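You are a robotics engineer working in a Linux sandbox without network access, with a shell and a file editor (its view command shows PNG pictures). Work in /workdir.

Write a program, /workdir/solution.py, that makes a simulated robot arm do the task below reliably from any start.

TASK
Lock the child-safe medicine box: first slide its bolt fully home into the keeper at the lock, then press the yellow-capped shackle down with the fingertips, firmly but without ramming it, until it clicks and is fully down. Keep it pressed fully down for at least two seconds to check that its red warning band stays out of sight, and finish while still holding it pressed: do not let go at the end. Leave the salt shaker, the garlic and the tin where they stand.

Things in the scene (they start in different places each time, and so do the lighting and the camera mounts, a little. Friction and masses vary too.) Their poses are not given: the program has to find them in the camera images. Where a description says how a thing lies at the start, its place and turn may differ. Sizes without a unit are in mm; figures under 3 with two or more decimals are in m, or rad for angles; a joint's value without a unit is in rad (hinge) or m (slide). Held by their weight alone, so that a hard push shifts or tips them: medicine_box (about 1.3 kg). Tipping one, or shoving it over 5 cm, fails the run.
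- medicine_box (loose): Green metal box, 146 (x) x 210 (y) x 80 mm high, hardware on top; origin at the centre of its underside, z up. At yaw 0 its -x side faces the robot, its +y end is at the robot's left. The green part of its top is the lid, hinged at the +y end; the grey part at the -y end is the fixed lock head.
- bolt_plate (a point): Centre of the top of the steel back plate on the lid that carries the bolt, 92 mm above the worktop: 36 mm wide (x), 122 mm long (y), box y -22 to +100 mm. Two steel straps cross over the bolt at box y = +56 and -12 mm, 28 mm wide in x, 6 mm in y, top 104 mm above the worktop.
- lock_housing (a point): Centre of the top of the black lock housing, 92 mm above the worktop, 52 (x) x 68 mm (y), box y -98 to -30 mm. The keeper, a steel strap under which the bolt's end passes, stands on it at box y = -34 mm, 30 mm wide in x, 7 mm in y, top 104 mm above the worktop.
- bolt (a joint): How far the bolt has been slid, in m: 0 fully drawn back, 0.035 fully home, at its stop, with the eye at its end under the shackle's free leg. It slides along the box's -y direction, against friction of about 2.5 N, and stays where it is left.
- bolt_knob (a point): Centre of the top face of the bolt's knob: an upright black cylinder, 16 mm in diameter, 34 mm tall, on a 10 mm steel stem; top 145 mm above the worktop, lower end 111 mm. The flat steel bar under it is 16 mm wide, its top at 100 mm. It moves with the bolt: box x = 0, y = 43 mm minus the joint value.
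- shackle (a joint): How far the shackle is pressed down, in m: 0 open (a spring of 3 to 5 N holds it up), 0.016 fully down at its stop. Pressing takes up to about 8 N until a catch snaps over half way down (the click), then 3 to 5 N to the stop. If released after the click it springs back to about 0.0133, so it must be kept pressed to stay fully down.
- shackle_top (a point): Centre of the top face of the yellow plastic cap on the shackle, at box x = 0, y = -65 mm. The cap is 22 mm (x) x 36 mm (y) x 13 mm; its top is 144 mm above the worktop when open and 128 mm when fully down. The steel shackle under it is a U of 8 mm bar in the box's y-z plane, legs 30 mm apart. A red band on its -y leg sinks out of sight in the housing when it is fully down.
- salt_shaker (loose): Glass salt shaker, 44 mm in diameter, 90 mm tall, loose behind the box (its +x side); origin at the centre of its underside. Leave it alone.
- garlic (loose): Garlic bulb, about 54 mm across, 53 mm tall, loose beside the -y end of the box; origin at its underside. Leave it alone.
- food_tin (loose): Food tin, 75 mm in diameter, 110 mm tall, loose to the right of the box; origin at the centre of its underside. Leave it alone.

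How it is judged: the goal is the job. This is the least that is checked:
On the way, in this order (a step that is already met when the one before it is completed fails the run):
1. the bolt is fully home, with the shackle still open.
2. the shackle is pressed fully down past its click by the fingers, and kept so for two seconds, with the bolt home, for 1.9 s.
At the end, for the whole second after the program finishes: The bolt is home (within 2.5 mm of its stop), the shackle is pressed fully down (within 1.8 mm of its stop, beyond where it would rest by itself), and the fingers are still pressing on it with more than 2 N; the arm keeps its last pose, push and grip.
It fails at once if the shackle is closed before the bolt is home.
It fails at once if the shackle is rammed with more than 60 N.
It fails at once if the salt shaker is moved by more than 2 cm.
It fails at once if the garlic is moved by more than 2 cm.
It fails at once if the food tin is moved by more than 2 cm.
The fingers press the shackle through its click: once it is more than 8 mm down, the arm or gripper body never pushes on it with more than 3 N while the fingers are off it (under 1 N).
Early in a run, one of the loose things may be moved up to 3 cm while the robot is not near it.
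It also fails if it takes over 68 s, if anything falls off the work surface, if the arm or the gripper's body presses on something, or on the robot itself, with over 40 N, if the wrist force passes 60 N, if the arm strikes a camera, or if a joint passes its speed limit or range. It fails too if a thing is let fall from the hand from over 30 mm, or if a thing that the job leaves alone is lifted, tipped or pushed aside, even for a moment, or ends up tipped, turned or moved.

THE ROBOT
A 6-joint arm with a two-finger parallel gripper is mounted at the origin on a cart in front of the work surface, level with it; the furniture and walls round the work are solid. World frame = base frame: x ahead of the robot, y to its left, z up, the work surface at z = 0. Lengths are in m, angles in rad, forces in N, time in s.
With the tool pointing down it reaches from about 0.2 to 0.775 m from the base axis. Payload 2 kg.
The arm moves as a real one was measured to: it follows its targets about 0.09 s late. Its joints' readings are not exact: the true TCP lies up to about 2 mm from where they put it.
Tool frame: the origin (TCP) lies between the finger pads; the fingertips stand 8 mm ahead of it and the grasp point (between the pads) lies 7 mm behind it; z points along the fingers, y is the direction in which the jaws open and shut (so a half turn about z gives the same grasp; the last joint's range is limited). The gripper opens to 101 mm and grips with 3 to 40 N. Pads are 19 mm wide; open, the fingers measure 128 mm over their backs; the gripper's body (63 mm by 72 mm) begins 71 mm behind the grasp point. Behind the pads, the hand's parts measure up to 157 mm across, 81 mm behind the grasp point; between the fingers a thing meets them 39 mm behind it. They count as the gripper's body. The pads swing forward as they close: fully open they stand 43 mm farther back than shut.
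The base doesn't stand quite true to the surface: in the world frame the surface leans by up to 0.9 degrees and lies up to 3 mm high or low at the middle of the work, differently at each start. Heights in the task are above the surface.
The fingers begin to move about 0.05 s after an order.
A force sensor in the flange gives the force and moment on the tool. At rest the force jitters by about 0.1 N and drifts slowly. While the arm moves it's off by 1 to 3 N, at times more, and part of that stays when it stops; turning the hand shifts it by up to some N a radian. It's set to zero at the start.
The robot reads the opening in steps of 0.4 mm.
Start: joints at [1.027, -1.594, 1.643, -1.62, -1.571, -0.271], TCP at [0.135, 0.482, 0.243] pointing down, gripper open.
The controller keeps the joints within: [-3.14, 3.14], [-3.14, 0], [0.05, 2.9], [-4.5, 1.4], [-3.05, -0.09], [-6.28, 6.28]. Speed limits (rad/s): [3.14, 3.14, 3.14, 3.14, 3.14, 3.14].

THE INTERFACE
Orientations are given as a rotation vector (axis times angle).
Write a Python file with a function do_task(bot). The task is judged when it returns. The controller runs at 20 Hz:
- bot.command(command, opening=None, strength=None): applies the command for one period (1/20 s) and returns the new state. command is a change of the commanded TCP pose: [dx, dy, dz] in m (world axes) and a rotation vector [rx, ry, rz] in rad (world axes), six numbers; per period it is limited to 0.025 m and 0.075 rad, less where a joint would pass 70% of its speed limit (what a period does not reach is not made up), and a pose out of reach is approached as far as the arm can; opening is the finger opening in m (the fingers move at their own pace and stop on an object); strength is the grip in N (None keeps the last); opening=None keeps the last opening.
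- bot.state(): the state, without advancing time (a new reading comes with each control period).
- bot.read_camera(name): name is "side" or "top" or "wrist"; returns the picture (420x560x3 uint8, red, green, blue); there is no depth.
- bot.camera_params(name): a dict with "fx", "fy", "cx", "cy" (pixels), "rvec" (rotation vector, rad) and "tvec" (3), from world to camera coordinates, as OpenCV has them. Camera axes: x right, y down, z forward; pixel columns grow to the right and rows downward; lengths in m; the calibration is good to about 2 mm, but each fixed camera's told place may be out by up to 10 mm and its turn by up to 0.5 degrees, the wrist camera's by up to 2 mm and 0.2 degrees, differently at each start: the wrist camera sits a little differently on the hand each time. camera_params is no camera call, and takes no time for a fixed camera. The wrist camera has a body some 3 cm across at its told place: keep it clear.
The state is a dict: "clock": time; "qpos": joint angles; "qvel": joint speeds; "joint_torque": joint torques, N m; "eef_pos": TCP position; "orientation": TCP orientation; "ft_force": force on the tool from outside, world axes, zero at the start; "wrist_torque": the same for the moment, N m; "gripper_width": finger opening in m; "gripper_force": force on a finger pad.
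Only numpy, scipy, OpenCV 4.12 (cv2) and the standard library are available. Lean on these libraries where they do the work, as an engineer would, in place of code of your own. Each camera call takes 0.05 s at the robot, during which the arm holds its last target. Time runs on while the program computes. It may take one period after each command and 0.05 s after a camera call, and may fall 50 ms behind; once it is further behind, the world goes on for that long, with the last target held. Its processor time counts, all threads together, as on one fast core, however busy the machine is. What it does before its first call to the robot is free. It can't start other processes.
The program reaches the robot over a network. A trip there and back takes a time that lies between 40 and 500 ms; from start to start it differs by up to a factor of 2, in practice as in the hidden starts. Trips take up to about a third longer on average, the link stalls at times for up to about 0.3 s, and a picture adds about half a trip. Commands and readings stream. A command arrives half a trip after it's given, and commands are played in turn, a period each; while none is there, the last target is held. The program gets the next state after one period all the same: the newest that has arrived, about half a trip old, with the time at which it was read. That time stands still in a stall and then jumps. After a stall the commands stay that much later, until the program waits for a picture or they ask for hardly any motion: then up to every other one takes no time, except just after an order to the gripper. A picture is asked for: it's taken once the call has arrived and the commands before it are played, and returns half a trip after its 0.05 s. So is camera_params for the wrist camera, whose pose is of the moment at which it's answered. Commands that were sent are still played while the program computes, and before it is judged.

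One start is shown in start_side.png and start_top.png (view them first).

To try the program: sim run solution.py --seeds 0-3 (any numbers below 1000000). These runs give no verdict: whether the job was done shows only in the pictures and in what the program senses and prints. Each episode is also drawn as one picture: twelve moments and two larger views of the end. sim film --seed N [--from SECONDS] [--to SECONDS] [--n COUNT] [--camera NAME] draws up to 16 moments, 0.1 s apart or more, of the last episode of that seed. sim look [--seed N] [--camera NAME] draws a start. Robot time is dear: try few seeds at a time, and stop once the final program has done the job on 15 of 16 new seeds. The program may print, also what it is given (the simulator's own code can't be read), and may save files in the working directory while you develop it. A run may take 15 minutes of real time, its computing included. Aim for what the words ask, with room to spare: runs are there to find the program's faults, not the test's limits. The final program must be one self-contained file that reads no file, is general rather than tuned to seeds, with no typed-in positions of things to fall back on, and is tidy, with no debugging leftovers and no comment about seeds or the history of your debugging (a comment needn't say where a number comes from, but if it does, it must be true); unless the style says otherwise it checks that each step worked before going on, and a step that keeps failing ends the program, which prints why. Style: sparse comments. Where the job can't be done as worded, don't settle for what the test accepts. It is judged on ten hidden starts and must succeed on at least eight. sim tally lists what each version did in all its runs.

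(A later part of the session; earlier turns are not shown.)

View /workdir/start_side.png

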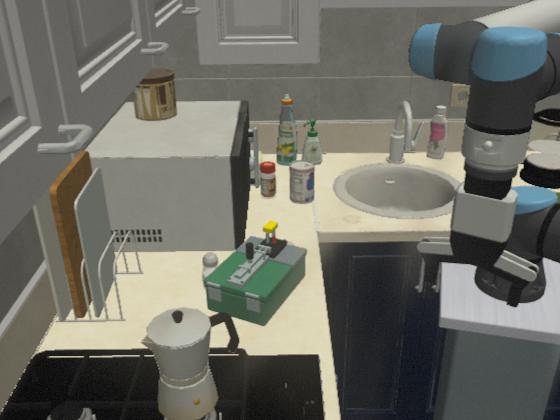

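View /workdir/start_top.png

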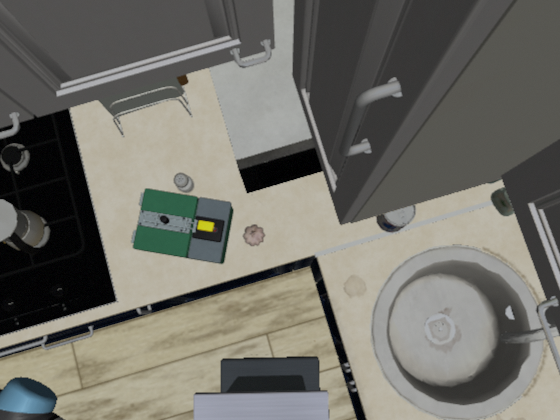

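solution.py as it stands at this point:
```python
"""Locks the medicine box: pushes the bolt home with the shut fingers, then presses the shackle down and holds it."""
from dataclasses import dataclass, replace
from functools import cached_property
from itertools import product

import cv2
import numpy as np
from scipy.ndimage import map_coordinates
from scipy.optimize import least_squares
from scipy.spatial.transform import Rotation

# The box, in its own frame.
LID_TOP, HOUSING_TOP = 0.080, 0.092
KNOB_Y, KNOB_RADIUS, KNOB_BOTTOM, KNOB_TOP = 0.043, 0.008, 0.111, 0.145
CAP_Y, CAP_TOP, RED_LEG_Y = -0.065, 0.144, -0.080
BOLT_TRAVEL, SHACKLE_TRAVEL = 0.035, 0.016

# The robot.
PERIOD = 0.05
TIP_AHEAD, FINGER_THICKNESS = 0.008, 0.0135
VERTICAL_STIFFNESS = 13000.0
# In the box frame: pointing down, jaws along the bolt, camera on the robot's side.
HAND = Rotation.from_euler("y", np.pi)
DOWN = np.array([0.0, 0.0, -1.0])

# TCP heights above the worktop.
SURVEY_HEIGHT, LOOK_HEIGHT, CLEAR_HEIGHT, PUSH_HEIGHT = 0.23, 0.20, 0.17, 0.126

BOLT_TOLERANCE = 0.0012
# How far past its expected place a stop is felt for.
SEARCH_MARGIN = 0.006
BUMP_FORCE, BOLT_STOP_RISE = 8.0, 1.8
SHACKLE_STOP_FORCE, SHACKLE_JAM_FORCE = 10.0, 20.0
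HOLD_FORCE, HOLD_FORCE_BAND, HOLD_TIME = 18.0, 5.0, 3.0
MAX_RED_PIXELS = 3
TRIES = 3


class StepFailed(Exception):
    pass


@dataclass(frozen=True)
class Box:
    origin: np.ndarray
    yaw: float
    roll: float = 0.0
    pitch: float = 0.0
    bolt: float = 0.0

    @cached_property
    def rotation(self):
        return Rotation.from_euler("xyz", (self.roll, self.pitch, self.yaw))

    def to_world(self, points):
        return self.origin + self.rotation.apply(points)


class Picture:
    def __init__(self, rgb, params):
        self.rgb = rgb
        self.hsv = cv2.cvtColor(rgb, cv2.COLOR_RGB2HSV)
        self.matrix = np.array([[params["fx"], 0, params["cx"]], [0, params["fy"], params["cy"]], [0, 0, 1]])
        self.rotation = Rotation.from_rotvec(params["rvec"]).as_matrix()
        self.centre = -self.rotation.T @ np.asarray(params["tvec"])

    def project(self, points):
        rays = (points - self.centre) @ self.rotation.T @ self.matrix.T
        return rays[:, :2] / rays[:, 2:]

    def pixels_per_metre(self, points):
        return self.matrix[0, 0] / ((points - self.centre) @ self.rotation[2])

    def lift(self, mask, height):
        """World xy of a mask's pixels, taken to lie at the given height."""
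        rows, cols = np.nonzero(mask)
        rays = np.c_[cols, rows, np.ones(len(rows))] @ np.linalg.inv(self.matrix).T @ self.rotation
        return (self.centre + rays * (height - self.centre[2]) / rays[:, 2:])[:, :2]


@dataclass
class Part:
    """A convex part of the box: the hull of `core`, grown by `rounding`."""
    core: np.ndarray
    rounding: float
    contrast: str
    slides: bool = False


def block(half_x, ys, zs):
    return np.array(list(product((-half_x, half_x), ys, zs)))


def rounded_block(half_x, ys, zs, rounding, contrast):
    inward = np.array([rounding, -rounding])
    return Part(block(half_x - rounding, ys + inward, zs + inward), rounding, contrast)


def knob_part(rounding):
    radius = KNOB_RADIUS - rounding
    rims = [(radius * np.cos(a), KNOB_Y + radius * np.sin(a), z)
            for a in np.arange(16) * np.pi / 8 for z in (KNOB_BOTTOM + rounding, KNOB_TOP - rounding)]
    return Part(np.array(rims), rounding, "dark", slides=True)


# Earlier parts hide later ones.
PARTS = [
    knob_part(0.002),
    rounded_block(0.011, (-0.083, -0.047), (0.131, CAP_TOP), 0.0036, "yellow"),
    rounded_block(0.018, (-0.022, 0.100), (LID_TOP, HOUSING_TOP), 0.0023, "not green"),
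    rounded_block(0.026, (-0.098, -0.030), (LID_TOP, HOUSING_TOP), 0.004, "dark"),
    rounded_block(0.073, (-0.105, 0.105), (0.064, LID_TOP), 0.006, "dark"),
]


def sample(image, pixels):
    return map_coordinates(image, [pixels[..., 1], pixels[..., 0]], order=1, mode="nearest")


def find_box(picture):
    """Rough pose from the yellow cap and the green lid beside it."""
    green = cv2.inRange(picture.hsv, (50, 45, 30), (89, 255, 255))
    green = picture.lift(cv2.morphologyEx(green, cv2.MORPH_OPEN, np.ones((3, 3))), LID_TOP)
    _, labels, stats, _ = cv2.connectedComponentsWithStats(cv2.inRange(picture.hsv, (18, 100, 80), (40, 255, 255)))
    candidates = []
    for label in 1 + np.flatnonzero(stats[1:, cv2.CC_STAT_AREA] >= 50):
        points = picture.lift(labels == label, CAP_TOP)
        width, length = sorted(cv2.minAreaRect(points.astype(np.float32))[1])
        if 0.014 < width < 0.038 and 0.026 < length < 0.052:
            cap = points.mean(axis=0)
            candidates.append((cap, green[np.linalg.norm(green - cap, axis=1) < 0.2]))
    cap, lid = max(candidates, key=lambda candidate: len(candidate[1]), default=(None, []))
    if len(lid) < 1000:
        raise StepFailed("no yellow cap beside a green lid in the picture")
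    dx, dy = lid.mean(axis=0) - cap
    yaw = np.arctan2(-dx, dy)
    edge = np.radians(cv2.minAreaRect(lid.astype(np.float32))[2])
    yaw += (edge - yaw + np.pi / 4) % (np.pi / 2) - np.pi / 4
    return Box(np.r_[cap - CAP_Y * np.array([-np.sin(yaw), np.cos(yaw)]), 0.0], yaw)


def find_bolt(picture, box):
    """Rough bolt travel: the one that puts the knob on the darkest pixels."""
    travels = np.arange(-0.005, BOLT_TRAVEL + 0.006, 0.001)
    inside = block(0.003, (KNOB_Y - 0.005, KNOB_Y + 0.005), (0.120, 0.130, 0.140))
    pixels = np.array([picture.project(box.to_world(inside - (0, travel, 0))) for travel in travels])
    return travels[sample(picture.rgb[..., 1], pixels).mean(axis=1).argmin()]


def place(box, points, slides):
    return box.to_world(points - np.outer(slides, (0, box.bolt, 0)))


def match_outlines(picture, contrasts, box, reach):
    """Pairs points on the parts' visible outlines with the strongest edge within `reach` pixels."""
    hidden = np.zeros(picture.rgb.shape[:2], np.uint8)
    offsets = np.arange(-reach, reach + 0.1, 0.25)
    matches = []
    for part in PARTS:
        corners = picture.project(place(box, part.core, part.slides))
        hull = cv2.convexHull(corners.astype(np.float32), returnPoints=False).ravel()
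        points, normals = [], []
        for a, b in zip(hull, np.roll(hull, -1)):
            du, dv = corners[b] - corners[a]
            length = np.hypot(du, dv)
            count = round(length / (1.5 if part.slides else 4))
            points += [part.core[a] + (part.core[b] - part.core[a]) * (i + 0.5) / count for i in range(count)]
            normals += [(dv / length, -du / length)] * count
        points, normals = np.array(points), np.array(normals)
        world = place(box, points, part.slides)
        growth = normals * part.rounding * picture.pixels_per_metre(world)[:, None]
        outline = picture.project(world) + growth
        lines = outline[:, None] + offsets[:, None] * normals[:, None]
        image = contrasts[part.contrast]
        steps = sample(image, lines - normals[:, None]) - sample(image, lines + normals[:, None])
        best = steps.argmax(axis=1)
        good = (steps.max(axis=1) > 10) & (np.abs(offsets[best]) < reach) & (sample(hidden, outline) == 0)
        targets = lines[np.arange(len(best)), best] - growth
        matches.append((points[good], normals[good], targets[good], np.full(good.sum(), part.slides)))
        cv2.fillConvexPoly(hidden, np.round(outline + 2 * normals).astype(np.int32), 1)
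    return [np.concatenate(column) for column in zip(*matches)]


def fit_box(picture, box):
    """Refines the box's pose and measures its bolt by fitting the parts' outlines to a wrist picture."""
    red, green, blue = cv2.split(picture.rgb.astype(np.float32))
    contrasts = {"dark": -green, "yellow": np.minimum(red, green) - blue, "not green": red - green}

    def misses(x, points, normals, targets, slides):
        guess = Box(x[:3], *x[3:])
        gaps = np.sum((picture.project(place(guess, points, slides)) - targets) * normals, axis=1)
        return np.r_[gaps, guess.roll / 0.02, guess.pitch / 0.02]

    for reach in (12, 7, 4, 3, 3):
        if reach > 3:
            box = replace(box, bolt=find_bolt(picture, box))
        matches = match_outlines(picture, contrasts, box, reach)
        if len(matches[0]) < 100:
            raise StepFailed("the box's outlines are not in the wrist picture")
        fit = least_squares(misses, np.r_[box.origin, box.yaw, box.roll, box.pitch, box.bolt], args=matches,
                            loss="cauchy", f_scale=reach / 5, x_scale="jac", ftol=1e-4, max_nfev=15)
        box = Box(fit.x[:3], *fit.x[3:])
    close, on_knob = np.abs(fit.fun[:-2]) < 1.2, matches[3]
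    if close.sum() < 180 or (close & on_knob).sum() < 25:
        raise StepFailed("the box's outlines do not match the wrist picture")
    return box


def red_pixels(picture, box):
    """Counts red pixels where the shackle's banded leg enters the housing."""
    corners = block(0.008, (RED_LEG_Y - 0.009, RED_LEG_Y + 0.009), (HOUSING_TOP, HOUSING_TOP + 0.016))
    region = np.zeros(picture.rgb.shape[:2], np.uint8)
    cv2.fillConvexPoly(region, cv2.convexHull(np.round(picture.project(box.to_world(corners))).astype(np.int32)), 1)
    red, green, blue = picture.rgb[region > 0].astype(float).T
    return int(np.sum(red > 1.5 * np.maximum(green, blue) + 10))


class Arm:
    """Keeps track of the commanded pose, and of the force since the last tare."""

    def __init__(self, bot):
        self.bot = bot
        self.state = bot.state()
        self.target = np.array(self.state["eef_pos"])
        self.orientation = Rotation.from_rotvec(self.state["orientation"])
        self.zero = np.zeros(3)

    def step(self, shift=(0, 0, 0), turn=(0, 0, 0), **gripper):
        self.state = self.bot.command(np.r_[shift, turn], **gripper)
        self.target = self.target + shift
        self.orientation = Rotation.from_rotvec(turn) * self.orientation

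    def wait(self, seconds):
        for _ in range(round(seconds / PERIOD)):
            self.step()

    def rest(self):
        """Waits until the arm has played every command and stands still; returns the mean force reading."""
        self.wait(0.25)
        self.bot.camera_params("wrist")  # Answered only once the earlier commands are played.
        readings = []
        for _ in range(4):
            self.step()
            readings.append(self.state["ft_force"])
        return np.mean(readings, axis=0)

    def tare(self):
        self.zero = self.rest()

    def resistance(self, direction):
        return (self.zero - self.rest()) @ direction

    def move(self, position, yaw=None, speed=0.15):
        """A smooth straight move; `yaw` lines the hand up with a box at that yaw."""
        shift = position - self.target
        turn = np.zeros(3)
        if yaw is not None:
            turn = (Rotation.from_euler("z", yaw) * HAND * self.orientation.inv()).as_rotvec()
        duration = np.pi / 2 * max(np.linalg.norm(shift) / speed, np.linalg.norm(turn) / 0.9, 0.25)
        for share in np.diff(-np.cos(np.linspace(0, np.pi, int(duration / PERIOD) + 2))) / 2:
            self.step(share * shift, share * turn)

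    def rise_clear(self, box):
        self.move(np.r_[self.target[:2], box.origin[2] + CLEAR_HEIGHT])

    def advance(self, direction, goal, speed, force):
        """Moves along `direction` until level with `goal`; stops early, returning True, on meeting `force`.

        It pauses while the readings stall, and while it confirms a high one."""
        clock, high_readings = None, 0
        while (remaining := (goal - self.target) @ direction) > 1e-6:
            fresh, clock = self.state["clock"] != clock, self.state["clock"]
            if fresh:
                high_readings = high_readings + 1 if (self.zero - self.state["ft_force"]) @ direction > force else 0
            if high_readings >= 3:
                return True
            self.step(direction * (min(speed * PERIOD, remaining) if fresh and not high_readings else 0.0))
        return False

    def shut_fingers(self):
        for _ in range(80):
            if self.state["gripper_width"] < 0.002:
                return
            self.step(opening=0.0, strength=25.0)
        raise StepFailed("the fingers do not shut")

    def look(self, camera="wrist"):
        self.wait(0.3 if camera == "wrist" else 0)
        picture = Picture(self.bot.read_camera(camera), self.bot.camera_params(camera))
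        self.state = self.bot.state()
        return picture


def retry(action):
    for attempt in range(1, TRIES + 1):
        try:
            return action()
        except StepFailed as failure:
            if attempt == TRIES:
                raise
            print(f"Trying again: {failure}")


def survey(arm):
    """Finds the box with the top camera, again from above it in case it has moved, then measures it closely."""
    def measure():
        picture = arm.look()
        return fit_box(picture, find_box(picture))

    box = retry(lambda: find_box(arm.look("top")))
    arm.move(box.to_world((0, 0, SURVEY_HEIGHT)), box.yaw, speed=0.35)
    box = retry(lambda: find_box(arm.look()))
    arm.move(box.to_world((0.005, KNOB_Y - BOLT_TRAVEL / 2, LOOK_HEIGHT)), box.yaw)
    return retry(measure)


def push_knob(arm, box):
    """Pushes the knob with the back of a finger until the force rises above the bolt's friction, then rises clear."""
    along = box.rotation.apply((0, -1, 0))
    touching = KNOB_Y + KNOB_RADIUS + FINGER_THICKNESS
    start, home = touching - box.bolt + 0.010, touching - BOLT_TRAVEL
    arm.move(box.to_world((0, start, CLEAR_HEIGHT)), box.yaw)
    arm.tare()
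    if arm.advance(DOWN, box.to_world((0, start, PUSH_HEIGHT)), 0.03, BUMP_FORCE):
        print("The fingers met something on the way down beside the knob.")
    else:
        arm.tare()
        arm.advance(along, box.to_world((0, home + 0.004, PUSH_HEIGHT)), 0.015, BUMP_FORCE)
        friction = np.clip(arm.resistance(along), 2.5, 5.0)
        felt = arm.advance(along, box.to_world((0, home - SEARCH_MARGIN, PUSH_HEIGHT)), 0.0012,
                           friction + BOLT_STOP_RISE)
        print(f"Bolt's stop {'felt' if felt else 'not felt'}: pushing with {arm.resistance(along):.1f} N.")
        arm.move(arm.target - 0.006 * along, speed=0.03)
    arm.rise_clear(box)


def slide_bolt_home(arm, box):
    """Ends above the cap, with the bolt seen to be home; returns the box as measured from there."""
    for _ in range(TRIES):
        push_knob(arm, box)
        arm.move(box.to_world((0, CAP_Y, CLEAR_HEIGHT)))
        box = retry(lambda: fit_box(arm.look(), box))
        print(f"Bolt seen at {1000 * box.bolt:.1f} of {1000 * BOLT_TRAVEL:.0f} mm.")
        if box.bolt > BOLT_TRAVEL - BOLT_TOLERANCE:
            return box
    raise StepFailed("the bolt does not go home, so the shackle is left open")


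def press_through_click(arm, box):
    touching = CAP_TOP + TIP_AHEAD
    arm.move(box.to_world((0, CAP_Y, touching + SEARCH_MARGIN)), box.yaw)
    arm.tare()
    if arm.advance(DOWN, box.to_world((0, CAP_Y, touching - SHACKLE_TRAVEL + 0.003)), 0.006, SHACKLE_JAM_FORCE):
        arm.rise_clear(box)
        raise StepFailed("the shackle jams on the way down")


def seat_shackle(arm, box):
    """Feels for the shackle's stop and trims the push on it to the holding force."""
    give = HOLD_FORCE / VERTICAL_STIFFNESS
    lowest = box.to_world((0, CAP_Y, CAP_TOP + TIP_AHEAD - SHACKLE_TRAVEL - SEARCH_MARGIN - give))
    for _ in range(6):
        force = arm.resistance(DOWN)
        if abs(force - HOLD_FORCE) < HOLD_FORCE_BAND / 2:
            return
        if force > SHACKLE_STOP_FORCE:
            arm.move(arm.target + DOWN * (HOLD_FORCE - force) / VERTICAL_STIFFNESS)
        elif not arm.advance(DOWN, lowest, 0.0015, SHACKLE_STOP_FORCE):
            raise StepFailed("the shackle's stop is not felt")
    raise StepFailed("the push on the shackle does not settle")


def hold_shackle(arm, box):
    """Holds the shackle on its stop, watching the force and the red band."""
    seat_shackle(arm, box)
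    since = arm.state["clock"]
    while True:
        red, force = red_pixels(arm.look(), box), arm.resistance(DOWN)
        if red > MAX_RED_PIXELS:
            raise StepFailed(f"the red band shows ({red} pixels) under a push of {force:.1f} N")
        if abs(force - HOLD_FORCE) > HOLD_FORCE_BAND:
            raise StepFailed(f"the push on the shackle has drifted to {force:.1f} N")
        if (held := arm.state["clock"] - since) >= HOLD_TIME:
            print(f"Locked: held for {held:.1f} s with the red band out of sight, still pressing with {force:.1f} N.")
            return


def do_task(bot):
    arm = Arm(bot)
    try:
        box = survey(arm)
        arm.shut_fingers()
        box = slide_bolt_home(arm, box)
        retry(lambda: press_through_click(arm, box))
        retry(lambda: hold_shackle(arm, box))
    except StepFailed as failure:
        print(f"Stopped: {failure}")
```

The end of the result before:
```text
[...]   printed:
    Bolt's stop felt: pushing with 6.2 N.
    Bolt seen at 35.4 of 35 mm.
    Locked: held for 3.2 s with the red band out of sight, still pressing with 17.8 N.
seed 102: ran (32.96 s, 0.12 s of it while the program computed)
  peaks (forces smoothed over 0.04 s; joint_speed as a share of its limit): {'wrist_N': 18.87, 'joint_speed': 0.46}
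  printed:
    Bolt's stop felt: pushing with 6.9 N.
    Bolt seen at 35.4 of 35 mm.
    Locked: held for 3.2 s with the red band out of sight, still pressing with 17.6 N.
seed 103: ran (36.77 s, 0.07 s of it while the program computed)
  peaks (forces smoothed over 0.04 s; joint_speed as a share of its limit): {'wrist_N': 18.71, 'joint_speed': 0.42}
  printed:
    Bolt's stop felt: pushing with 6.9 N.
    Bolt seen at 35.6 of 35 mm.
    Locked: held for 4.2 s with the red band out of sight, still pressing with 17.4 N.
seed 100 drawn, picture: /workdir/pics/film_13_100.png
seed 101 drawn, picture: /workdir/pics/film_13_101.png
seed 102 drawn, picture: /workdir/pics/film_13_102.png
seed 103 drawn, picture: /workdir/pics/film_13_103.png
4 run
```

```bash
cd /workdir; cat > t4.py <<'E'
import pickle,glob,cv2,numpy as np
from solution import *
for f in sorted(glob.glob('d/r_*')):
    log,shots=pickle.load(open(f,'rb'))
    p2=Picture(shots[2][2],shots[2][1]); box=fit_box(Picture(shots[3][2],shots[3][1]),fit_box(p2,find_box(p2)))
    for s in shots[3:]:
        p=Picture(s[2],s[1])
        corners = block(0.008, (RED_LEG_Y - 0.009, RED_LEG_Y + 0.009), (HOUSING_TOP, HOUSING_TOP + 0.016))
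        region = np.zeros(p.rgb.shape[:2], np.uint8)
        cv2.fillConvexPoly(region, cv2.convexHull(np.round(p.project(box.to_world(corners))).astype(np.int32)), 1)
        r,g,b=p.rgb[region>0].astype(float).T
        sc=r-g-abs(g-b)
        print('%.1f'%((s[4][2]-box.origin[2])*1e3),red_pixels(p,box),(sc>15).sum(),(sc>20).sum(),np.sort(sc)[-4],sep='/',end='  ')
    print()
E
python3 t4.py
```

```text
170.3/79/97/91/88.0  140.3/31/50/45/74.0  139.3/28/50/43/70.0  138.3/27/45/40/65.0  137.3/23/44/36/57.0  136.3/11/39/33/51.0  135.3/0/0/0/2.0  134.3/0/0/0/2.0  133.3/0/0/0/2.0  
169.4/75/87/81/66.0  140.3/39/56/53/69.0  139.3/26/48/43/59.0  138.3/28/51/43/60.0  137.3/19/41/35/55.0  136.3/10/39/32/47.0  135.3/0/0/0/3.0  134.3/0/0/0/3.0  133.3/0/0/0/3.0  
170.0/71/88/80/58.0  133.2/0/0/0/3.0  133.2/0/0/0/4.0  
168.7/83/99/95/90.0  132.2/0/0/0/2.0  132.2/0/0/0/2.0  
168.9/52/92/75/49.0  134.0/0/0/0/4.0  134.0/0/0/0/4.0  134.0/0/0/0/3.0
```

```bash
cd /workdir; sed -i 's/red > 1.5 \* np.maximum(green, blue) + 10/red - green - np.abs(green - blue) > 20/' solution.py; cat solution.py; awk 'length>120' solution.py; sim run solution.py --seeds 200-207 | grep -v drawn
```

```text
"""Locks the medicine box: pushes the bolt home with the shut fingers, then presses the shackle down and holds it."""
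from dataclasses import dataclass, replace
from functools import cached_property
from itertools import product

import cv2
import numpy as np
from scipy.ndimage import map_coordinates
from scipy.optimize import least_squares
from scipy.spatial.transform import Rotation

# The box, in its own frame.
LID_TOP, HOUSING_TOP = 0.080, 0.092
KNOB_Y, KNOB_RADIUS, KNOB_BOTTOM, KNOB_TOP = 0.043, 0.008, 0.111, 0.145
CAP_Y, CAP_TOP, RED_LEG_Y = -0.065, 0.144, -0.080
BOLT_TRAVEL, SHACKLE_TRAVEL = 0.035, 0.016

# The robot.
PERIOD = 0.05
TIP_AHEAD, FINGER_THICKNESS = 0.008, 0.0135
VERTICAL_STIFFNESS = 13000.0
# In the box frame: pointing down, jaws along the bolt, camera on the robot's side.
HAND = Rotation.from_euler("y", np.pi)
DOWN = np.array([0.0, 0.0, -1.0])

# TCP heights above the worktop.
SURVEY_HEIGHT, LOOK_HEIGHT, CLEAR_HEIGHT, PUSH_HEIGHT = 0.23, 0.20, 0.17, 0.126

BOLT_TOLERANCE = 0.0012
# How far past its expected place a stop is felt for.
SEARCH_MARGIN = 0.006
BUMP_FORCE, BOLT_STOP_RISE = 8.0, 1.8
SHACKLE_STOP_FORCE, SHACKLE_JAM_FORCE = 10.0, 20.0
HOLD_FORCE, HOLD_FORCE_BAND, HOLD_TIME = 18.0, 5.0, 3.0
MAX_RED_PIXELS = 3
TRIES = 3


class StepFailed(Exception):
    pass


@dataclass(frozen=True)
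class Box:
    origin: np.ndarray
    yaw: float
    roll: float = 0.0
    pitch: float = 0.0
    bolt: float = 0.0

    @cached_property
    def rotation(self):
        return Rotation.from_euler("xyz", (self.roll, self.pitch, self.yaw))

    def to_world(self, points):
        return self.origin + self.rotation.apply(points)


class Picture:
    def __init__(self, rgb, params):
        self.rgb = rgb
        self.hsv = cv2.cvtColor(rgb, cv2.COLOR_RGB2HSV)
        self.matrix = np.array([[params["fx"], 0, params["cx"]], [0, params["fy"], params["cy"]], [0, 0, 1]])
        self.rotation = Rotation.from_rotvec(params["rvec"]).as_matrix()
        self.centre = -self.rotation.T @ np.asarray(params["tvec"])

    def project(self, points):
        rays = (points - self.centre) @ self.rotation.T @ self.matrix.T
        return rays[:, :2] / rays[:, 2:]

    def pixels_per_metre(self, points):
        return self.matrix[0, 0] / ((points - self.centre) @ self.rotation[2])

    def lift(self, mask, height):
        """World xy of a mask's pixels, taken to lie at the given height."""
        rows, cols = np.nonzero(mask)
        rays = np.c_[cols, rows, np.ones(len(rows))] @ np.linalg.inv(self.matrix).T @ self.rotation
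        return (self.centre + rays * (height - self.centre[2]) / rays[:, 2:])[:, :2]


@dataclass
class Part:
    """A convex part of the box: the hull of `core`, grown by `rounding`."""
    core: np.ndarray
    rounding: float
    contrast: str
    slides: bool = False


def block(half_x, ys, zs):
    return np.array(list(product((-half_x, half_x), ys, zs)))


def rounded_block(half_x, ys, zs, rounding, contrast):
    inward = np.array([rounding, -rounding])
    return Part(block(half_x - rounding, ys + inward, zs + inward), rounding, contrast)


def knob_part(rounding):
    radius = KNOB_RADIUS - rounding
    rims = [(radius * np.cos(a), KNOB_Y + radius * np.sin(a), z)
            for a in np.arange(16) * np.pi / 8 for z in (KNOB_BOTTOM + rounding, KNOB_TOP - rounding)]
    return Part(np.array(rims), rounding, "dark", slides=True)


# Earlier parts hide later ones.
PARTS = [
    knob_part(0.002),
    rounded_block(0.011, (-0.083, -0.047), (0.131, CAP_TOP), 0.0036, "yellow"),
    rounded_block(0.018, (-0.022, 0.100), (LID_TOP, HOUSING_TOP), 0.0023, "not green"),
    rounded_block(0.026, (-0.098, -0.030), (LID_TOP, HOUSING_TOP), 0.004, "dark"),
    rounded_block(0.073, (-0.105, 0.105), (0.064, LID_TOP), 0.006, "dark"),
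]


def sample(image, pixels):
    return map_coordinates(image, [pixels[..., 1], pixels[..., 0]], order=1, mode="nearest")


def find_box(picture):
    """Rough pose from the yellow cap and the green lid beside it."""
    green = cv2.inRange(picture.hsv, (50, 45, 30), (89, 255, 255))
    green = picture.lift(cv2.morphologyEx(green, cv2.MORPH_OPEN, np.ones((3, 3))), LID_TOP)
    _, labels, stats, _ = cv2.connectedComponentsWithStats(cv2.inRange(picture.hsv, (18, 100, 80), (40, 255, 255)))
    candidates = []
    for label in 1 + np.flatnonzero(stats[1:, cv2.CC_STAT_AREA] >= 50):
        points = picture.lift(labels == label, CAP_TOP)
        width, length = sorted(cv2.minAreaRect(points.astype(np.float32))[1])
        if 0.014 < width < 0.038 and 0.026 < length < 0.052:
            cap = points.mean(axis=0)
            candidates.append((cap, green[np.linalg.norm(green - cap, axis=1) < 0.2]))
    cap, lid = max(candidates, key=lambda candidate: len(candidate[1]), default=(None, []))
    if len(lid) < 1000:
        raise StepFailed("no yellow cap beside a green lid in the picture")
    dx, dy = lid.mean(axis=0) - cap
    yaw = np.arctan2(-dx, dy)
    edge = np.radians(cv2.minAreaRect(lid.astype(np.float32))[2])
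    yaw += (edge - yaw + np.pi / 4) % (np.pi / 2) - np.pi / 4
    return Box(np.r_[cap - CAP_Y * np.array([-np.sin(yaw), np.cos(yaw)]), 0.0], yaw)


def find_bolt(picture, box):
    """Rough bolt travel: the one that puts the knob on the darkest pixels."""
    travels = np.arange(-0.005, BOLT_TRAVEL + 0.006, 0.001)
    inside = block(0.003, (KNOB_Y - 0.005, KNOB_Y + 0.005), (0.120, 0.130, 0.140))
    pixels = np.array([picture.project(box.to_world(inside - (0, travel, 0))) for travel in travels])
    return travels[sample(picture.rgb[..., 1], pixels).mean(axis=1).argmin()]


def place(box, points, slides):
    return box.to_world(points - np.outer(slides, (0, box.bolt, 0)))


def match_outlines(picture, contrasts, box, reach):
    """Pairs points on the parts' visible outlines with the strongest edge within `reach` pixels."""
    hidden = np.zeros(picture.rgb.shape[:2], np.uint8)
    offsets = np.arange(-reach, reach + 0.1, 0.25)
    matches = []
    for part in PARTS:
        corners = picture.project(place(box, part.core, part.slides))
        hull = cv2.convexHull(corners.astype(np.float32), returnPoints=False).ravel()
        points, normals = [], []
        for a, b in zip(hull, np.roll(hull, -1)):
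            du, dv = corners[b] - corners[a]
            length = np.hypot(du, dv)
            count = round(length / (1.5 if part.slides else 4))
            points += [part.core[a] + (part.core[b] - part.core[a]) * (i + 0.5) / count for i in range(count)]
            normals += [(dv / length, -du / length)] * count
        points, normals = np.array(points), np.array(normals)
        world = place(box, points, part.slides)
        growth = normals * part.rounding * picture.pixels_per_metre(world)[:, None]
        outline = picture.project(world) + growth
        lines = outline[:, None] + offsets[:, None] * normals[:, None]
        image = contrasts[part.contrast]
        steps = sample(image, lines - normals[:, None]) - sample(image, lines + normals[:, None])
        best = steps.argmax(axis=1)
        good = (steps.max(axis=1) > 10) & (np.abs(offsets[best]) < reach) & (sample(hidden, outline) == 0)
        targets = lines[np.arange(len(best)), best] - growth
        matches.append((points[good], normals[good], targets[good], np.full(good.sum(), part.slides)))
        cv2.fillConvexPoly(hidden, np.round(outline + 2 * normals).astype(np.int32), 1)
    return [np.concatenate(column) for column in zip(*matches)]


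def fit_box(picture, box):
    """Refines the box's pose and measures its bolt by fitting the parts' outlines to a wrist picture."""
    red, green, blue = cv2.split(picture.rgb.astype(np.float32))
    contrasts = {"dark": -green, "yellow": np.minimum(red, green) - blue, "not green": red - green}

    def misses(x, points, normals, targets, slides):
        guess = Box(x[:3], *x[3:])
        gaps = np.sum((picture.project(place(guess, points, slides)) - targets) * normals, axis=1)
        return np.r_[gaps, guess.roll / 0.02, guess.pitch / 0.02]

    for reach in (12, 7, 4, 3, 3):
        if reach > 3:
            box = replace(box, bolt=find_bolt(picture, box))
        matches = match_outlines(picture, contrasts, box, reach)
        if len(matches[0]) < 100:
            raise StepFailed("the box's outlines are not in the wrist picture")
        fit = least_squares(misses, np.r_[box.origin, box.yaw, box.roll, box.pitch, box.bolt], args=matches,
                            loss="cauchy", f_scale=reach / 5, x_scale="jac", ftol=1e-4, max_nfev=15)
        box = Box(fit.x[:3], *fit.x[3:])
    close, on_knob = np.abs(fit.fun[:-2]) < 1.2, matches[3]
    if close.sum() < 180 or (close & on_knob).sum() < 25:
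        raise StepFailed("the box's outlines do not match the wrist picture")
    return box


def red_pixels(picture, box):
    """Counts red pixels where the shackle's banded leg enters the housing."""
    corners = block(0.008, (RED_LEG_Y - 0.009, RED_LEG_Y + 0.009), (HOUSING_TOP, HOUSING_TOP + 0.016))
    region = np.zeros(picture.rgb.shape[:2], np.uint8)
    cv2.fillConvexPoly(region, cv2.convexHull(np.round(picture.project(box.to_world(corners))).astype(np.int32)), 1)
    red, green, blue = picture.rgb[region > 0].astype(float).T
    return int(np.sum(red - green - np.abs(green - blue) > 20))


class Arm:
    """Keeps track of the commanded pose, and of the force since the last tare."""

    def __init__(self, bot):
        self.bot = bot
        self.state = bot.state()
        self.target = np.array(self.state["eef_pos"])
        self.orientation = Rotation.from_rotvec(self.state["orientation"])
        self.zero = np.zeros(3)

    def step(self, shift=(0, 0, 0), turn=(0, 0, 0), **gripper):
        self.state = self.bot.command(np.r_[shift, turn], **gripper)
        self.target = self.target + shift
        self.orientation = Rotation.from_rotvec(turn) * self.orientation

    def wait(self, seconds):
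        for _ in range(round(seconds / PERIOD)):
            self.step()

    def rest(self):
        """Waits until the arm has played every command and stands still; returns the mean force reading."""
        self.wait(0.25)
        self.bot.camera_params("wrist")  # Answered only once the earlier commands are played.
        readings = []
        for _ in range(4):
            self.step()
            readings.append(self.state["ft_force"])
        return np.mean(readings, axis=0)

    def tare(self):
        self.zero = self.rest()

    def resistance(self, direction):
        return (self.zero - self.rest()) @ direction

    def move(self, position, yaw=None, speed=0.15):
        """A smooth straight move; `yaw` lines the hand up with a box at that yaw."""
        shift = position - self.target
        turn = np.zeros(3)
        if yaw is not None:
            turn = (Rotation.from_euler("z", yaw) * HAND * self.orientation.inv()).as_rotvec()
        duration = np.pi / 2 * max(np.linalg.norm(shift) / speed, np.linalg.norm(turn) / 0.9, 0.25)
        for share in np.diff(-np.cos(np.linspace(0, np.pi, int(duration / PERIOD) + 2))) / 2:
            self.step(share * shift, share * turn)

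    def rise_clear(self, box):
        self.move(np.r_[self.target[:2], box.origin[2] + CLEAR_HEIGHT])

    def advance(self, direction, goal, speed, force):
        """Moves along `direction` until level with `goal`; stops early, returning True, on meeting `force`.

        It pauses while the readings stall, and while it confirms a high one."""
        clock, high_readings = None, 0
        while (remaining := (goal - self.target) @ direction) > 1e-6:
            fresh, clock = self.state["clock"] != clock, self.state["clock"]
            if fresh:
                high_readings = high_readings + 1 if (self.zero - self.state["ft_force"]) @ direction > force else 0
            if high_readings >= 3:
                return True
            self.step(direction * (min(speed * PERIOD, remaining) if fresh and not high_readings else 0.0))
        return False

    def shut_fingers(self):
        for _ in range(80):
            if self.state["gripper_width"] < 0.002:
                return
            self.step(opening=0.0, strength=25.0)
        raise StepFailed("the fingers do not shut")

    def look(self, camera="wrist"):
        self.wait(0.3 if camera == "wrist" else 0)
        picture = Picture(self.bot.read_camera(camera), self.bot.camera_params(camera))
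        self.state = self.bot.state()
        return picture


def retry(action):
    for attempt in range(1, TRIES + 1):
        try:
            return action()
        except StepFailed as failure:
            if attempt == TRIES:
                raise
            print(f"Trying again: {failure}")


def survey(arm):
    """Finds the box with the top camera, again from above it in case it has moved, then measures it closely."""
    def measure():
        picture = arm.look()
        return fit_box(picture, find_box(picture))

    box = retry(lambda: find_box(arm.look("top")))
    arm.move(box.to_world((0, 0, SURVEY_HEIGHT)), box.yaw, speed=0.35)
    box = retry(lambda: find_box(arm.look()))
    arm.move(box.to_world((0.005, KNOB_Y - BOLT_TRAVEL / 2, LOOK_HEIGHT)), box.yaw)
    return retry(measure)


def push_knob(arm, box):
    """Pushes the knob with the back of a finger until the force rises above the bolt's friction, then rises clear."""
    along = box.rotation.apply((0, -1, 0))
    touching = KNOB_Y + KNOB_RADIUS + FINGER_THICKNESS
    start, home = touching - box.bolt + 0.010, touching - BOLT_TRAVEL
    arm.move(box.to_world((0, start, CLEAR_HEIGHT)), box.yaw)
    arm.tare()
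    if arm.advance(DOWN, box.to_world((0, start, PUSH_HEIGHT)), 0.03, BUMP_FORCE):
        print("The fingers met something on the way down beside the knob.")
    else:
        arm.tare()
        arm.advance(along, box.to_world((0, home + 0.004, PUSH_HEIGHT)), 0.015, BUMP_FORCE)
        friction = np.clip(arm.resistance(along), 2.5, 5.0)
        felt = arm.advance(along, box.to_world((0, home - SEARCH_MARGIN, PUSH_HEIGHT)), 0.0012,
                           friction + BOLT_STOP_RISE)
        print(f"Bolt's stop {'felt' if felt else 'not felt'}: pushing with {arm.resistance(along):.1f} N.")
        arm.move(arm.target - 0.006 * along, speed=0.03)
    arm.rise_clear(box)


def slide_bolt_home(arm, box):
    """Ends above the cap, with the bolt seen to be home; returns the box as measured from there."""
    for _ in range(TRIES):
        push_knob(arm, box)
        arm.move(box.to_world((0, CAP_Y, CLEAR_HEIGHT)))
        box = retry(lambda: fit_box(arm.look(), box))
        print(f"Bolt seen at {1000 * box.bolt:.1f} of {1000 * BOLT_TRAVEL:.0f} mm.")
        if box.bolt > BOLT_TRAVEL - BOLT_TOLERANCE:
            return box
    raise StepFailed("the bolt does not go home, so the shackle is left open")


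def press_through_click(arm, box):
    touching = CAP_TOP + TIP_AHEAD
    arm.move(box.to_world((0, CAP_Y, touching + SEARCH_MARGIN)), box.yaw)
    arm.tare()
    if arm.advance(DOWN, box.to_world((0, CAP_Y, touching - SHACKLE_TRAVEL + 0.003)), 0.006, SHACKLE_JAM_FORCE):
        arm.rise_clear(box)
        raise StepFailed("the shackle jams on the way down")


def seat_shackle(arm, box):
    """Feels for the shackle's stop and trims the push on it to the holding force."""
    give = HOLD_FORCE / VERTICAL_STIFFNESS
    lowest = box.to_world((0, CAP_Y, CAP_TOP + TIP_AHEAD - SHACKLE_TRAVEL - SEARCH_MARGIN - give))
    for _ in range(6):
        force = arm.resistance(DOWN)
        if abs(force - HOLD_FORCE) < HOLD_FORCE_BAND / 2:
            return
        if force > SHACKLE_STOP_FORCE:
            arm.move(arm.target + DOWN * (HOLD_FORCE - force) / VERTICAL_STIFFNESS)
        elif not arm.advance(DOWN, lowest, 0.0015, SHACKLE_STOP_FORCE):
            raise StepFailed("the shackle's stop is not felt")
    raise StepFailed("the push on the shackle does not settle")


def hold_shackle(arm, box):
    """Holds the shackle on its stop, watching the force and the red band."""
    seat_shackle(arm, box)
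    since = arm.state["clock"]
    while True:
        red, force = red_pixels(arm.look(), box), arm.resistance(DOWN)
        if red > MAX_RED_PIXELS:
            raise StepFailed(f"the red band shows ({red} pixels) under a push of {force:.1f} N")
        if abs(force - HOLD_FORCE) > HOLD_FORCE_BAND:
            raise StepFailed(f"the push on the shackle has drifted to {force:.1f} N")
        if (held := arm.state["clock"] - since) >= HOLD_TIME:
            print(f"Locked: held for {held:.1f} s with the red band out of sight, still pressing with {force:.1f} N.")
            return


def do_task(bot):
    arm = Arm(bot)
    try:
        box = survey(arm)
        arm.shut_fingers()
        box = slide_bolt_home(arm, box)
        retry(lambda: press_through_click(arm, box))
        retry(lambda: hold_shackle(arm, box))
    except StepFailed as failure:
        print(f"Stopped: {failure}")
seed 200: ran (34.58 s, 0.16 s of it while the program computed)
  peaks (forces smoothed over 0.04 s; joint_speed as a share of its limit): {'wrist_N': 17.68, 'joint_speed': 0.44}
  printed:
    Bolt's stop felt: pushing with 6.7 N.
    Bolt seen at 35.3 of 35 mm.
    Locked: held for 3.8 s with the red band out of sight, still pressing with 16.9 N.
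seed 201: ran (35.26 s)
  peaks (forces smoothed over 0.04 s; joint_speed as a share of its limit): {'wrist_N': 17.44, 'joint_speed': 0.46}
  printed:
    Bolt's stop felt: pushing with 6.5 N.
    Bolt seen at 35.3 of 35 mm.
    Locked: held for 3.8 s with the red band out of sight, still pressing with 16.4 N.
seed 202: ran (35.78 s, 0.1 s of it while the program computed)
  peaks (forces smoothed over 0.04 s; joint_speed as a share of its limit): {'wrist_N': 18.48, 'joint_speed': 0.43}
  printed:
    Bolt's stop felt: pushing with 6.4 N.
    Bolt seen at 35.6 of 35 mm.
    Locked: held for 3.3 s with the red band out of sight, still pressing with 17.7 N.
seed 203: ran (34.77 s, 0.06 s of it while the program computed)
  peaks (forces smoothed over 0.04 s; joint_speed as a share of its limit): {'wrist_N': 19.11, 'joint_speed': 0.47}
  printed:
    Bolt's stop felt: pushing with 7.6 N.
    Bolt seen at 35.6 of 35 mm.
    Locked: held for 3.3 s with the red band out of sight, still pressing with 17.7 N.
seed 204: ran (31.95 s, 0.06 s of it while the program computed)
  peaks (forces smoothed over 0.04 s; joint_speed as a share of its limit): {'wrist_N': 17.46, 'joint_speed': 0.45}
  printed:
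    Bolt's stop felt: pushing with 6.7 N.
    Bolt seen at 35.4 of 35 mm.
    Locked: held for 3.2 s with the red band out of sight, still pressing with 16.0 N.
seed 205: ran (33.34 s, 0.06 s of it while the program computed)
  peaks (forces smoothed over 0.04 s; joint_speed as a share of its limit): {'wrist_N': 16.63, 'joint_speed': 0.47}
  printed:
    Bolt's stop felt: pushing with 6.0 N.
    Bolt seen at 35.4 of 35 mm.
    Locked: held for 3.2 s with the red band out of sight, still pressing with 15.4 N.
seed 206: ran (34.12 s, 0.07 s of it while the program computed)
  peaks (forces smoothed over 0.04 s; joint_speed as a share of its limit): {'wrist_N': 19.14, 'joint_speed': 0.47}
  printed:
    Bolt's stop felt: pushing with 6.2 N.
    Bolt seen at 35.4 of 35 mm.
    Locked: held for 4.3 s with the red band out of sight, still pressing with 17.6 N.
seed 207: ran (34.05 s, 0.05 s of it while the program computed)
  peaks (forces smoothed over 0.04 s; joint_speed as a share of its limit): {'wrist_N': 17.5, 'joint_speed': 0.5}
  printed:
    Bolt's stop felt: pushing with 6.5 N.
    Bolt seen at 35.3 of 35 mm.
    Locked: held for 3.9 s with the red band out of sight, still pressing with 16.7 N.
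8 run
```

```bash
cd /workdir; sim run solution.py --seeds 208-215 | grep -v drawn; sim tally; python3 - <<'E'
import cv2,glob,numpy as np
fs=[glob.glob('pics/film_*_%d.png'%s)[0] for s in range(200,216)]
ims=[cv2.imread(f) for f in fs]
w=[i[750:1060,110:590] for i in ims]
cv2.imwrite('d/e.png',np.vstack([np.hstack(w[k*4:k*4+4]) for k in range(4)]))
# side view: ~6 s (before any contact) against the end
t=[np.hstack([i[70:190,690:800],i[520:640,990:1100]]) for i in ims]
cv2.imwrite('d/e2.png',cv2.resize(np.vstack([np.hstack(t[k*4:k*4+4]) for k in range(4)]),None,fx=2.2,fy=2.2,interpolation=cv2.INTER_CUBIC))
E
```

View /workdir/d/e.png

View /workdir/d/e2.png

```text
seed 208: ran (38.52 s, 0.07 s of it while the program computed)
  peaks (forces smoothed over 0.04 s; joint_speed as a share of its limit): {'wrist_N': 19.21, 'joint_speed': 0.44}
  printed:
    Bolt's stop felt: pushing with 7.3 N.
    Bolt seen at 35.5 of 35 mm.
    Locked: held for 3.5 s with the red band out of sight, still pressing with 17.5 N.
seed 209: ran (34.88 s, 0.06 s of it while the program computed)
  peaks (forces smoothed over 0.04 s; joint_speed as a share of its limit): {'wrist_N': 18.83, 'joint_speed': 0.47}
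  printed:
    Bolt's stop felt: pushing with 6.7 N.
    Bolt seen at 35.6 of 35 mm.
    Locked: held for 4.2 s with the red band out of sight, still pressing with 17.8 N.
seed 210: ran (36.82 s)
  peaks (forces smoothed over 0.04 s; joint_speed as a share of its limit): {'wrist_N': 18.37, 'joint_speed': 0.5}
  printed:
    Bolt's stop felt: pushing with 6.4 N.
    Bolt seen at 35.5 of 35 mm.
    Locked: held for 3.7 s with the red band out of sight, still pressing with 17.4 N.
seed 211: ran (34.56 s, 0.06 s of it while the program computed)
  peaks (forces smoothed over 0.04 s; joint_speed as a share of its limit): {'wrist_N': 19.4, 'joint_speed': 0.51}
  printed:
    Bolt's stop felt: pushing with 6.6 N.
    Bolt seen at 35.2 of 35 mm.
    Locked: held for 3.6 s with the red band out of sight, still pressing with 17.1 N.
seed 212: ran (36.81 s, 0.1 s of it while the program computed)
  peaks (forces smoothed over 0.04 s; joint_speed as a share of its limit): {'wrist_N': 18.73, 'joint_speed': 0.43}
  printed:
    Bolt's stop felt: pushing with 7.3 N.
    Bolt seen at 35.2 of 35 mm.
    Locked: held for 3.9 s with the red band out of sight, still pressing with 17.5 N.
seed 213: ran (35.13 s, 0.05 s of it while the program computed)
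  peaks (forces smoothed over 0.04 s; joint_speed as a share of its limit): {'wrist_N': 19.58, 'joint_speed': 0.5}
  printed:
    Bolt's stop felt: pushing with 6.5 N.
    Bolt seen at 35.3 of 35 mm.
    Locked: held for 4.3 s with the red band out of sight, still pressing with 17.6 N.
seed 214: ran (35.8 s, 0.06 s of it while the program computed)
  peaks (forces smoothed over 0.04 s; joint_speed as a share of its limit): {'wrist_N': 18.59, 'joint_speed': 0.45}
  printed:
    Bolt's stop felt: pushing with 7.6 N.
    Bolt seen at 35.3 of 35 mm.
    Locked: held for 3.2 s with the red band out of sight, still pressing with 17.5 N.
seed 215: ran (34.33 s)
  peaks (forces smoothed over 0.04 s; joint_speed as a share of its limit): {'wrist_N': 17.98, 'joint_speed': 0.44}
  printed:
    Bolt's stop felt: pushing with 7.1 N.
    Bolt seen at 35.5 of 35 mm.
    Locked: held for 3.8 s with the red band out of sight, still pressing with 16.9 N.
8 run
version 1, probe.py: 2 runs, on seeds 0-1; peak wrist force 0 N, highest fall 0 mm, largest shift of a thing to be left alone 1 mm
version 2, probe.py: 2 runs, on seeds 0-1; peak wrist force 10 N, highest fall 0 mm, largest shift of a thing to be left alone 1 mm
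version 3, dev.py: 2 runs, on seeds 2-3; peak wrist force 22 N, highest fall 0 mm, largest shift of a thing to be left alone 1 mm
version 4, dev.py: 3 runs, on seeds 9,15,17; peak wrist force 18 N, highest fall 0 mm, largest shift of a thing to be left alone 1 mm
version 5, solution.py: 4 runs, on seeds 100-103; peak wrist force 19 N, highest fall 0 mm, largest shift of a thing to be left alone 1 mm
version 6, solution.py as it stands: 16 runs, on seeds 200-215; peak wrist force 20 N, highest fall 0 mm, largest shift of a thing to be left alone 1 mm
```

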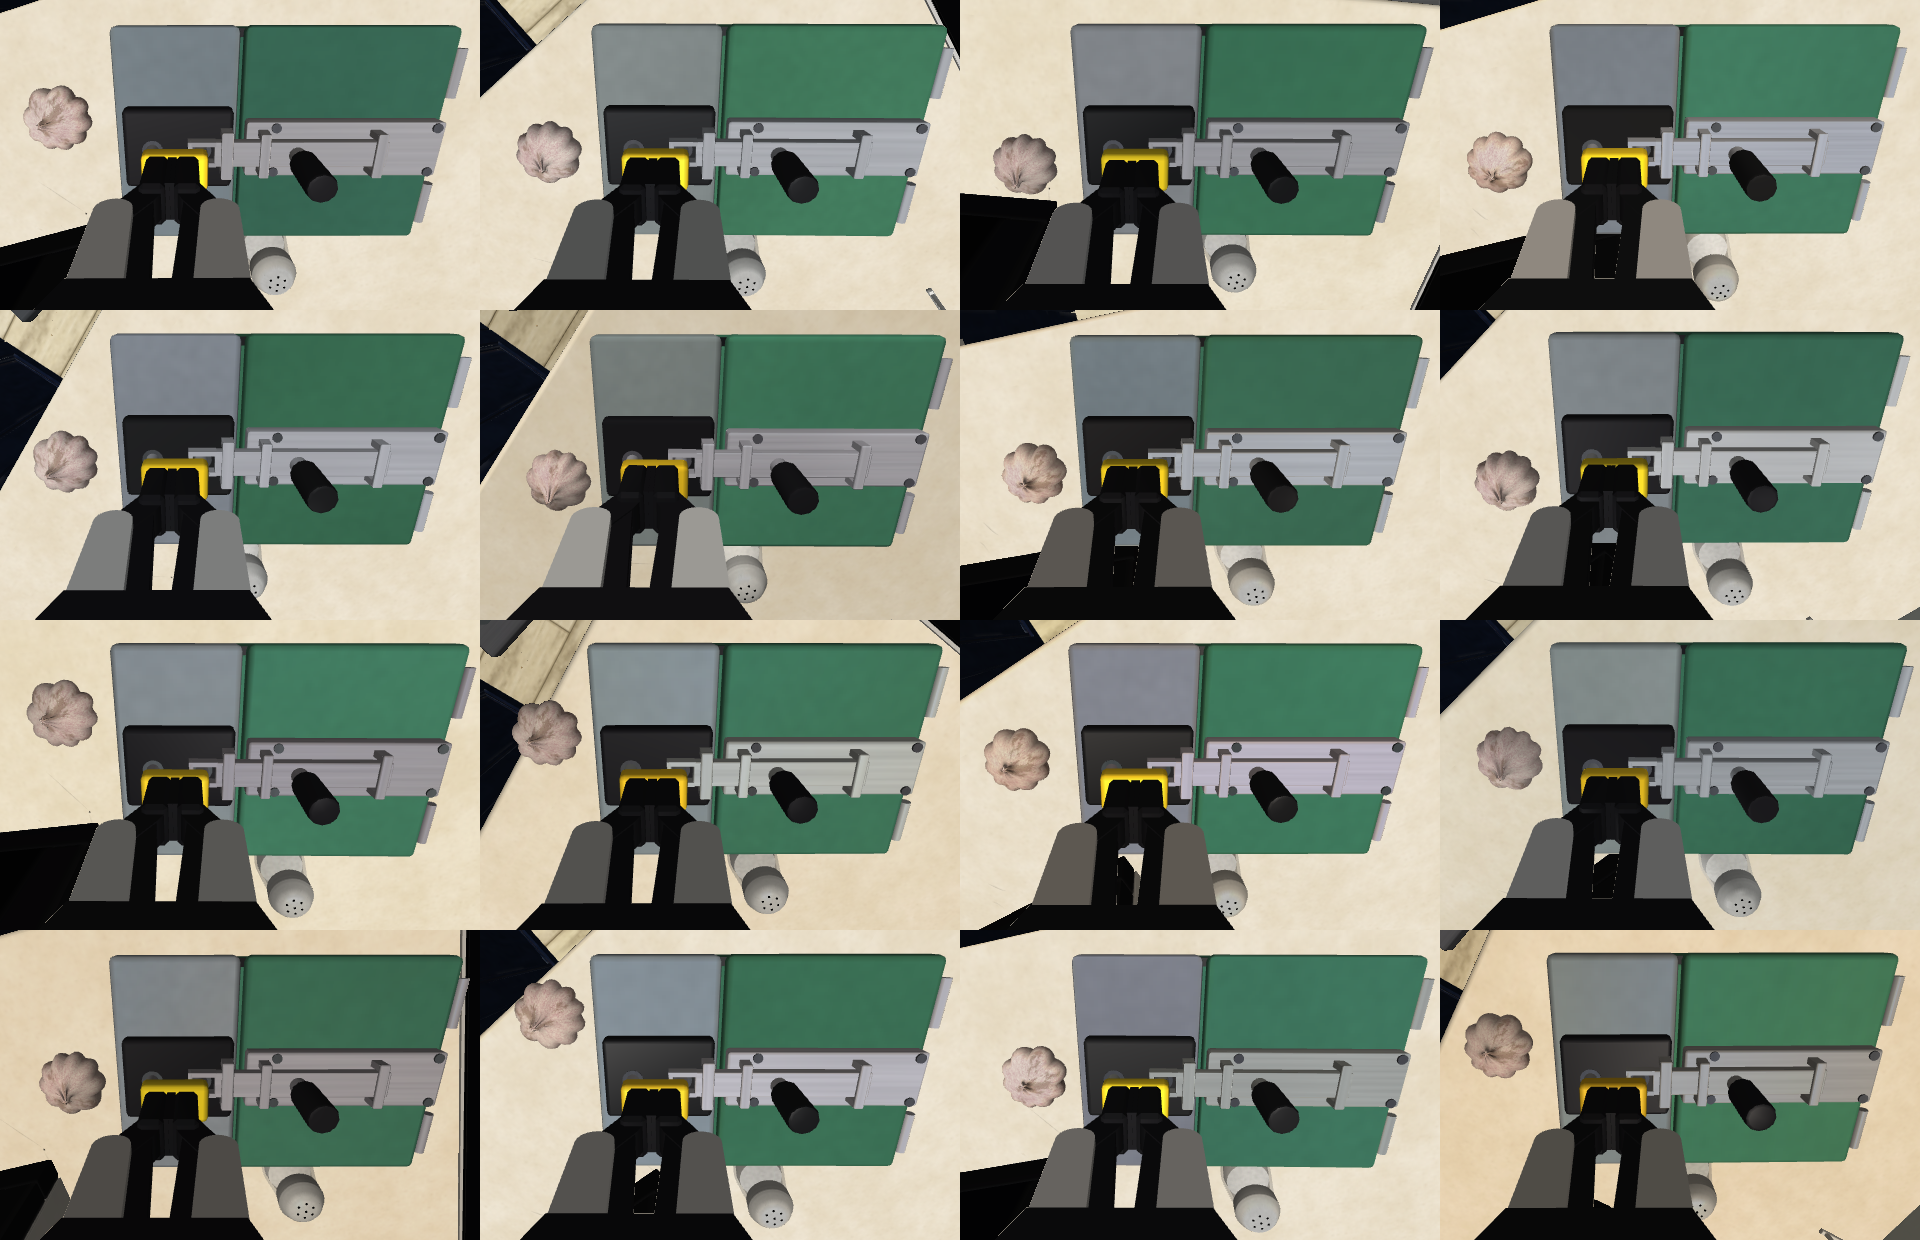

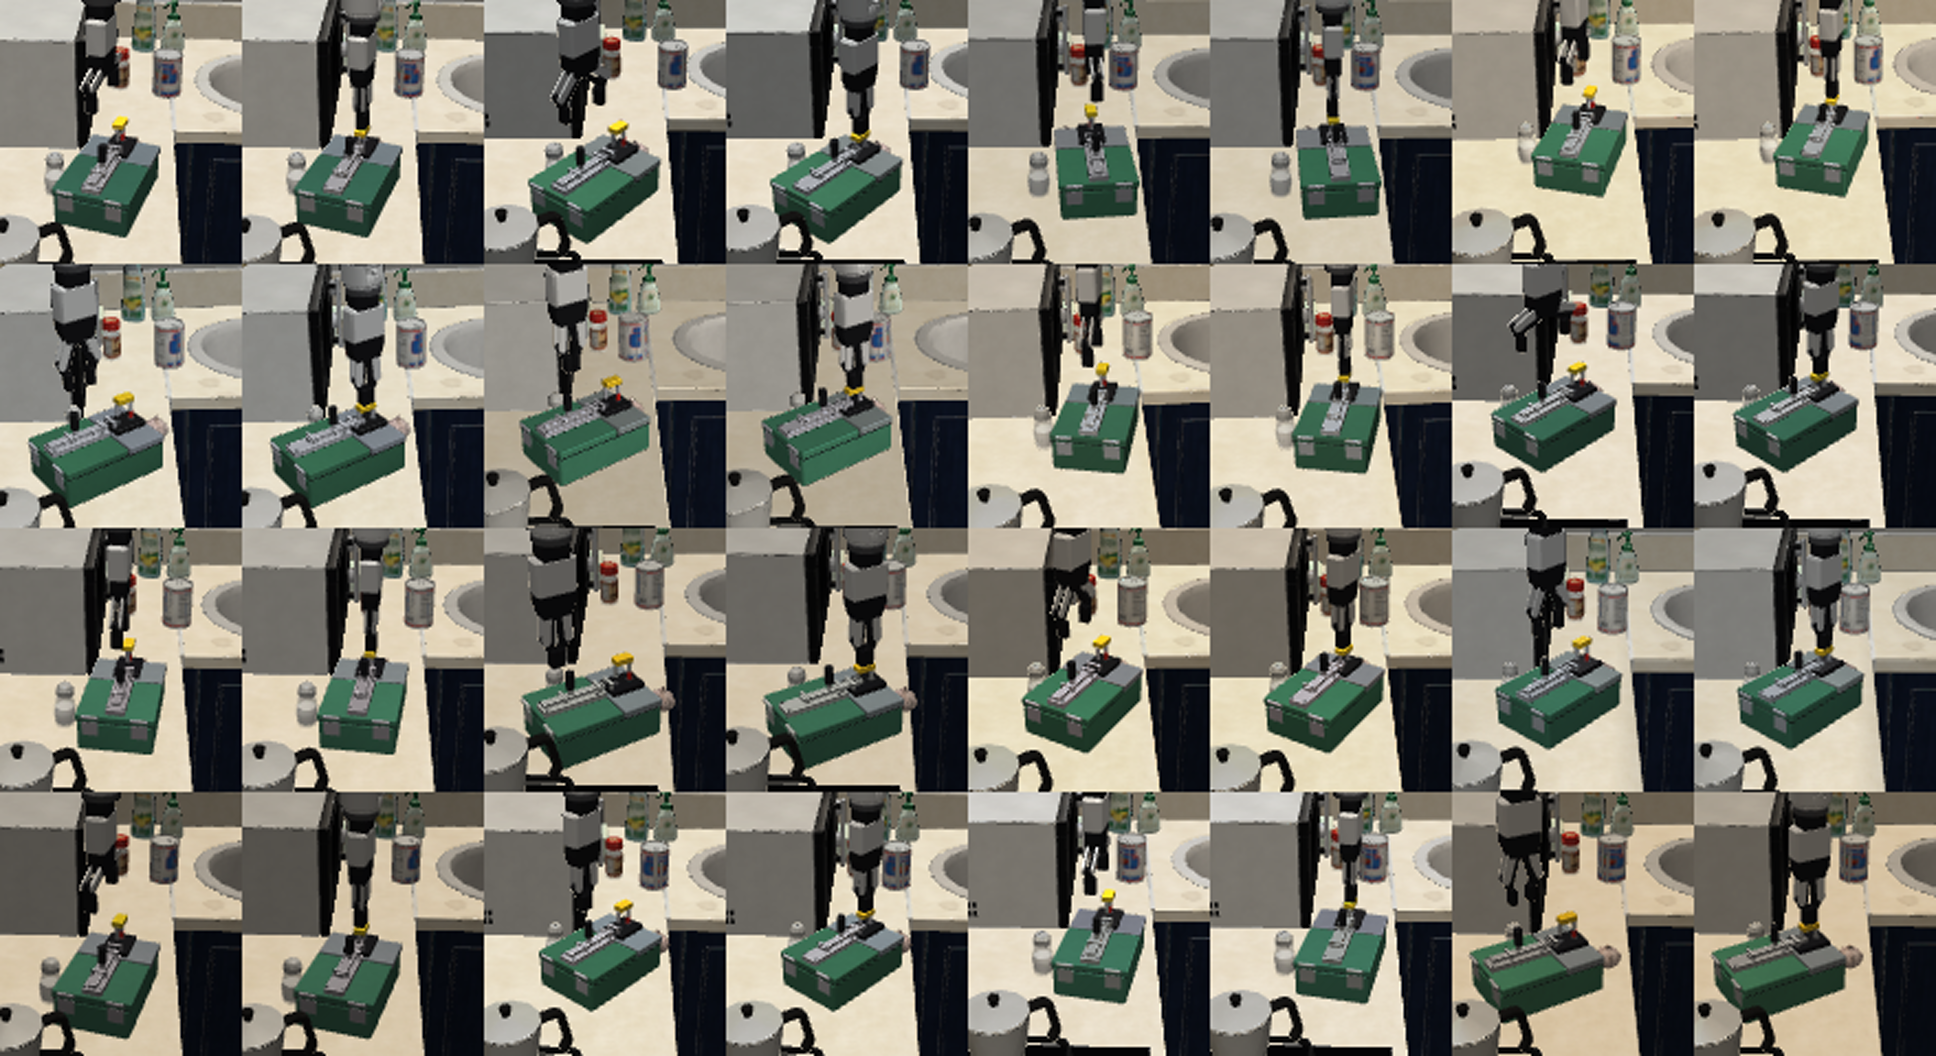

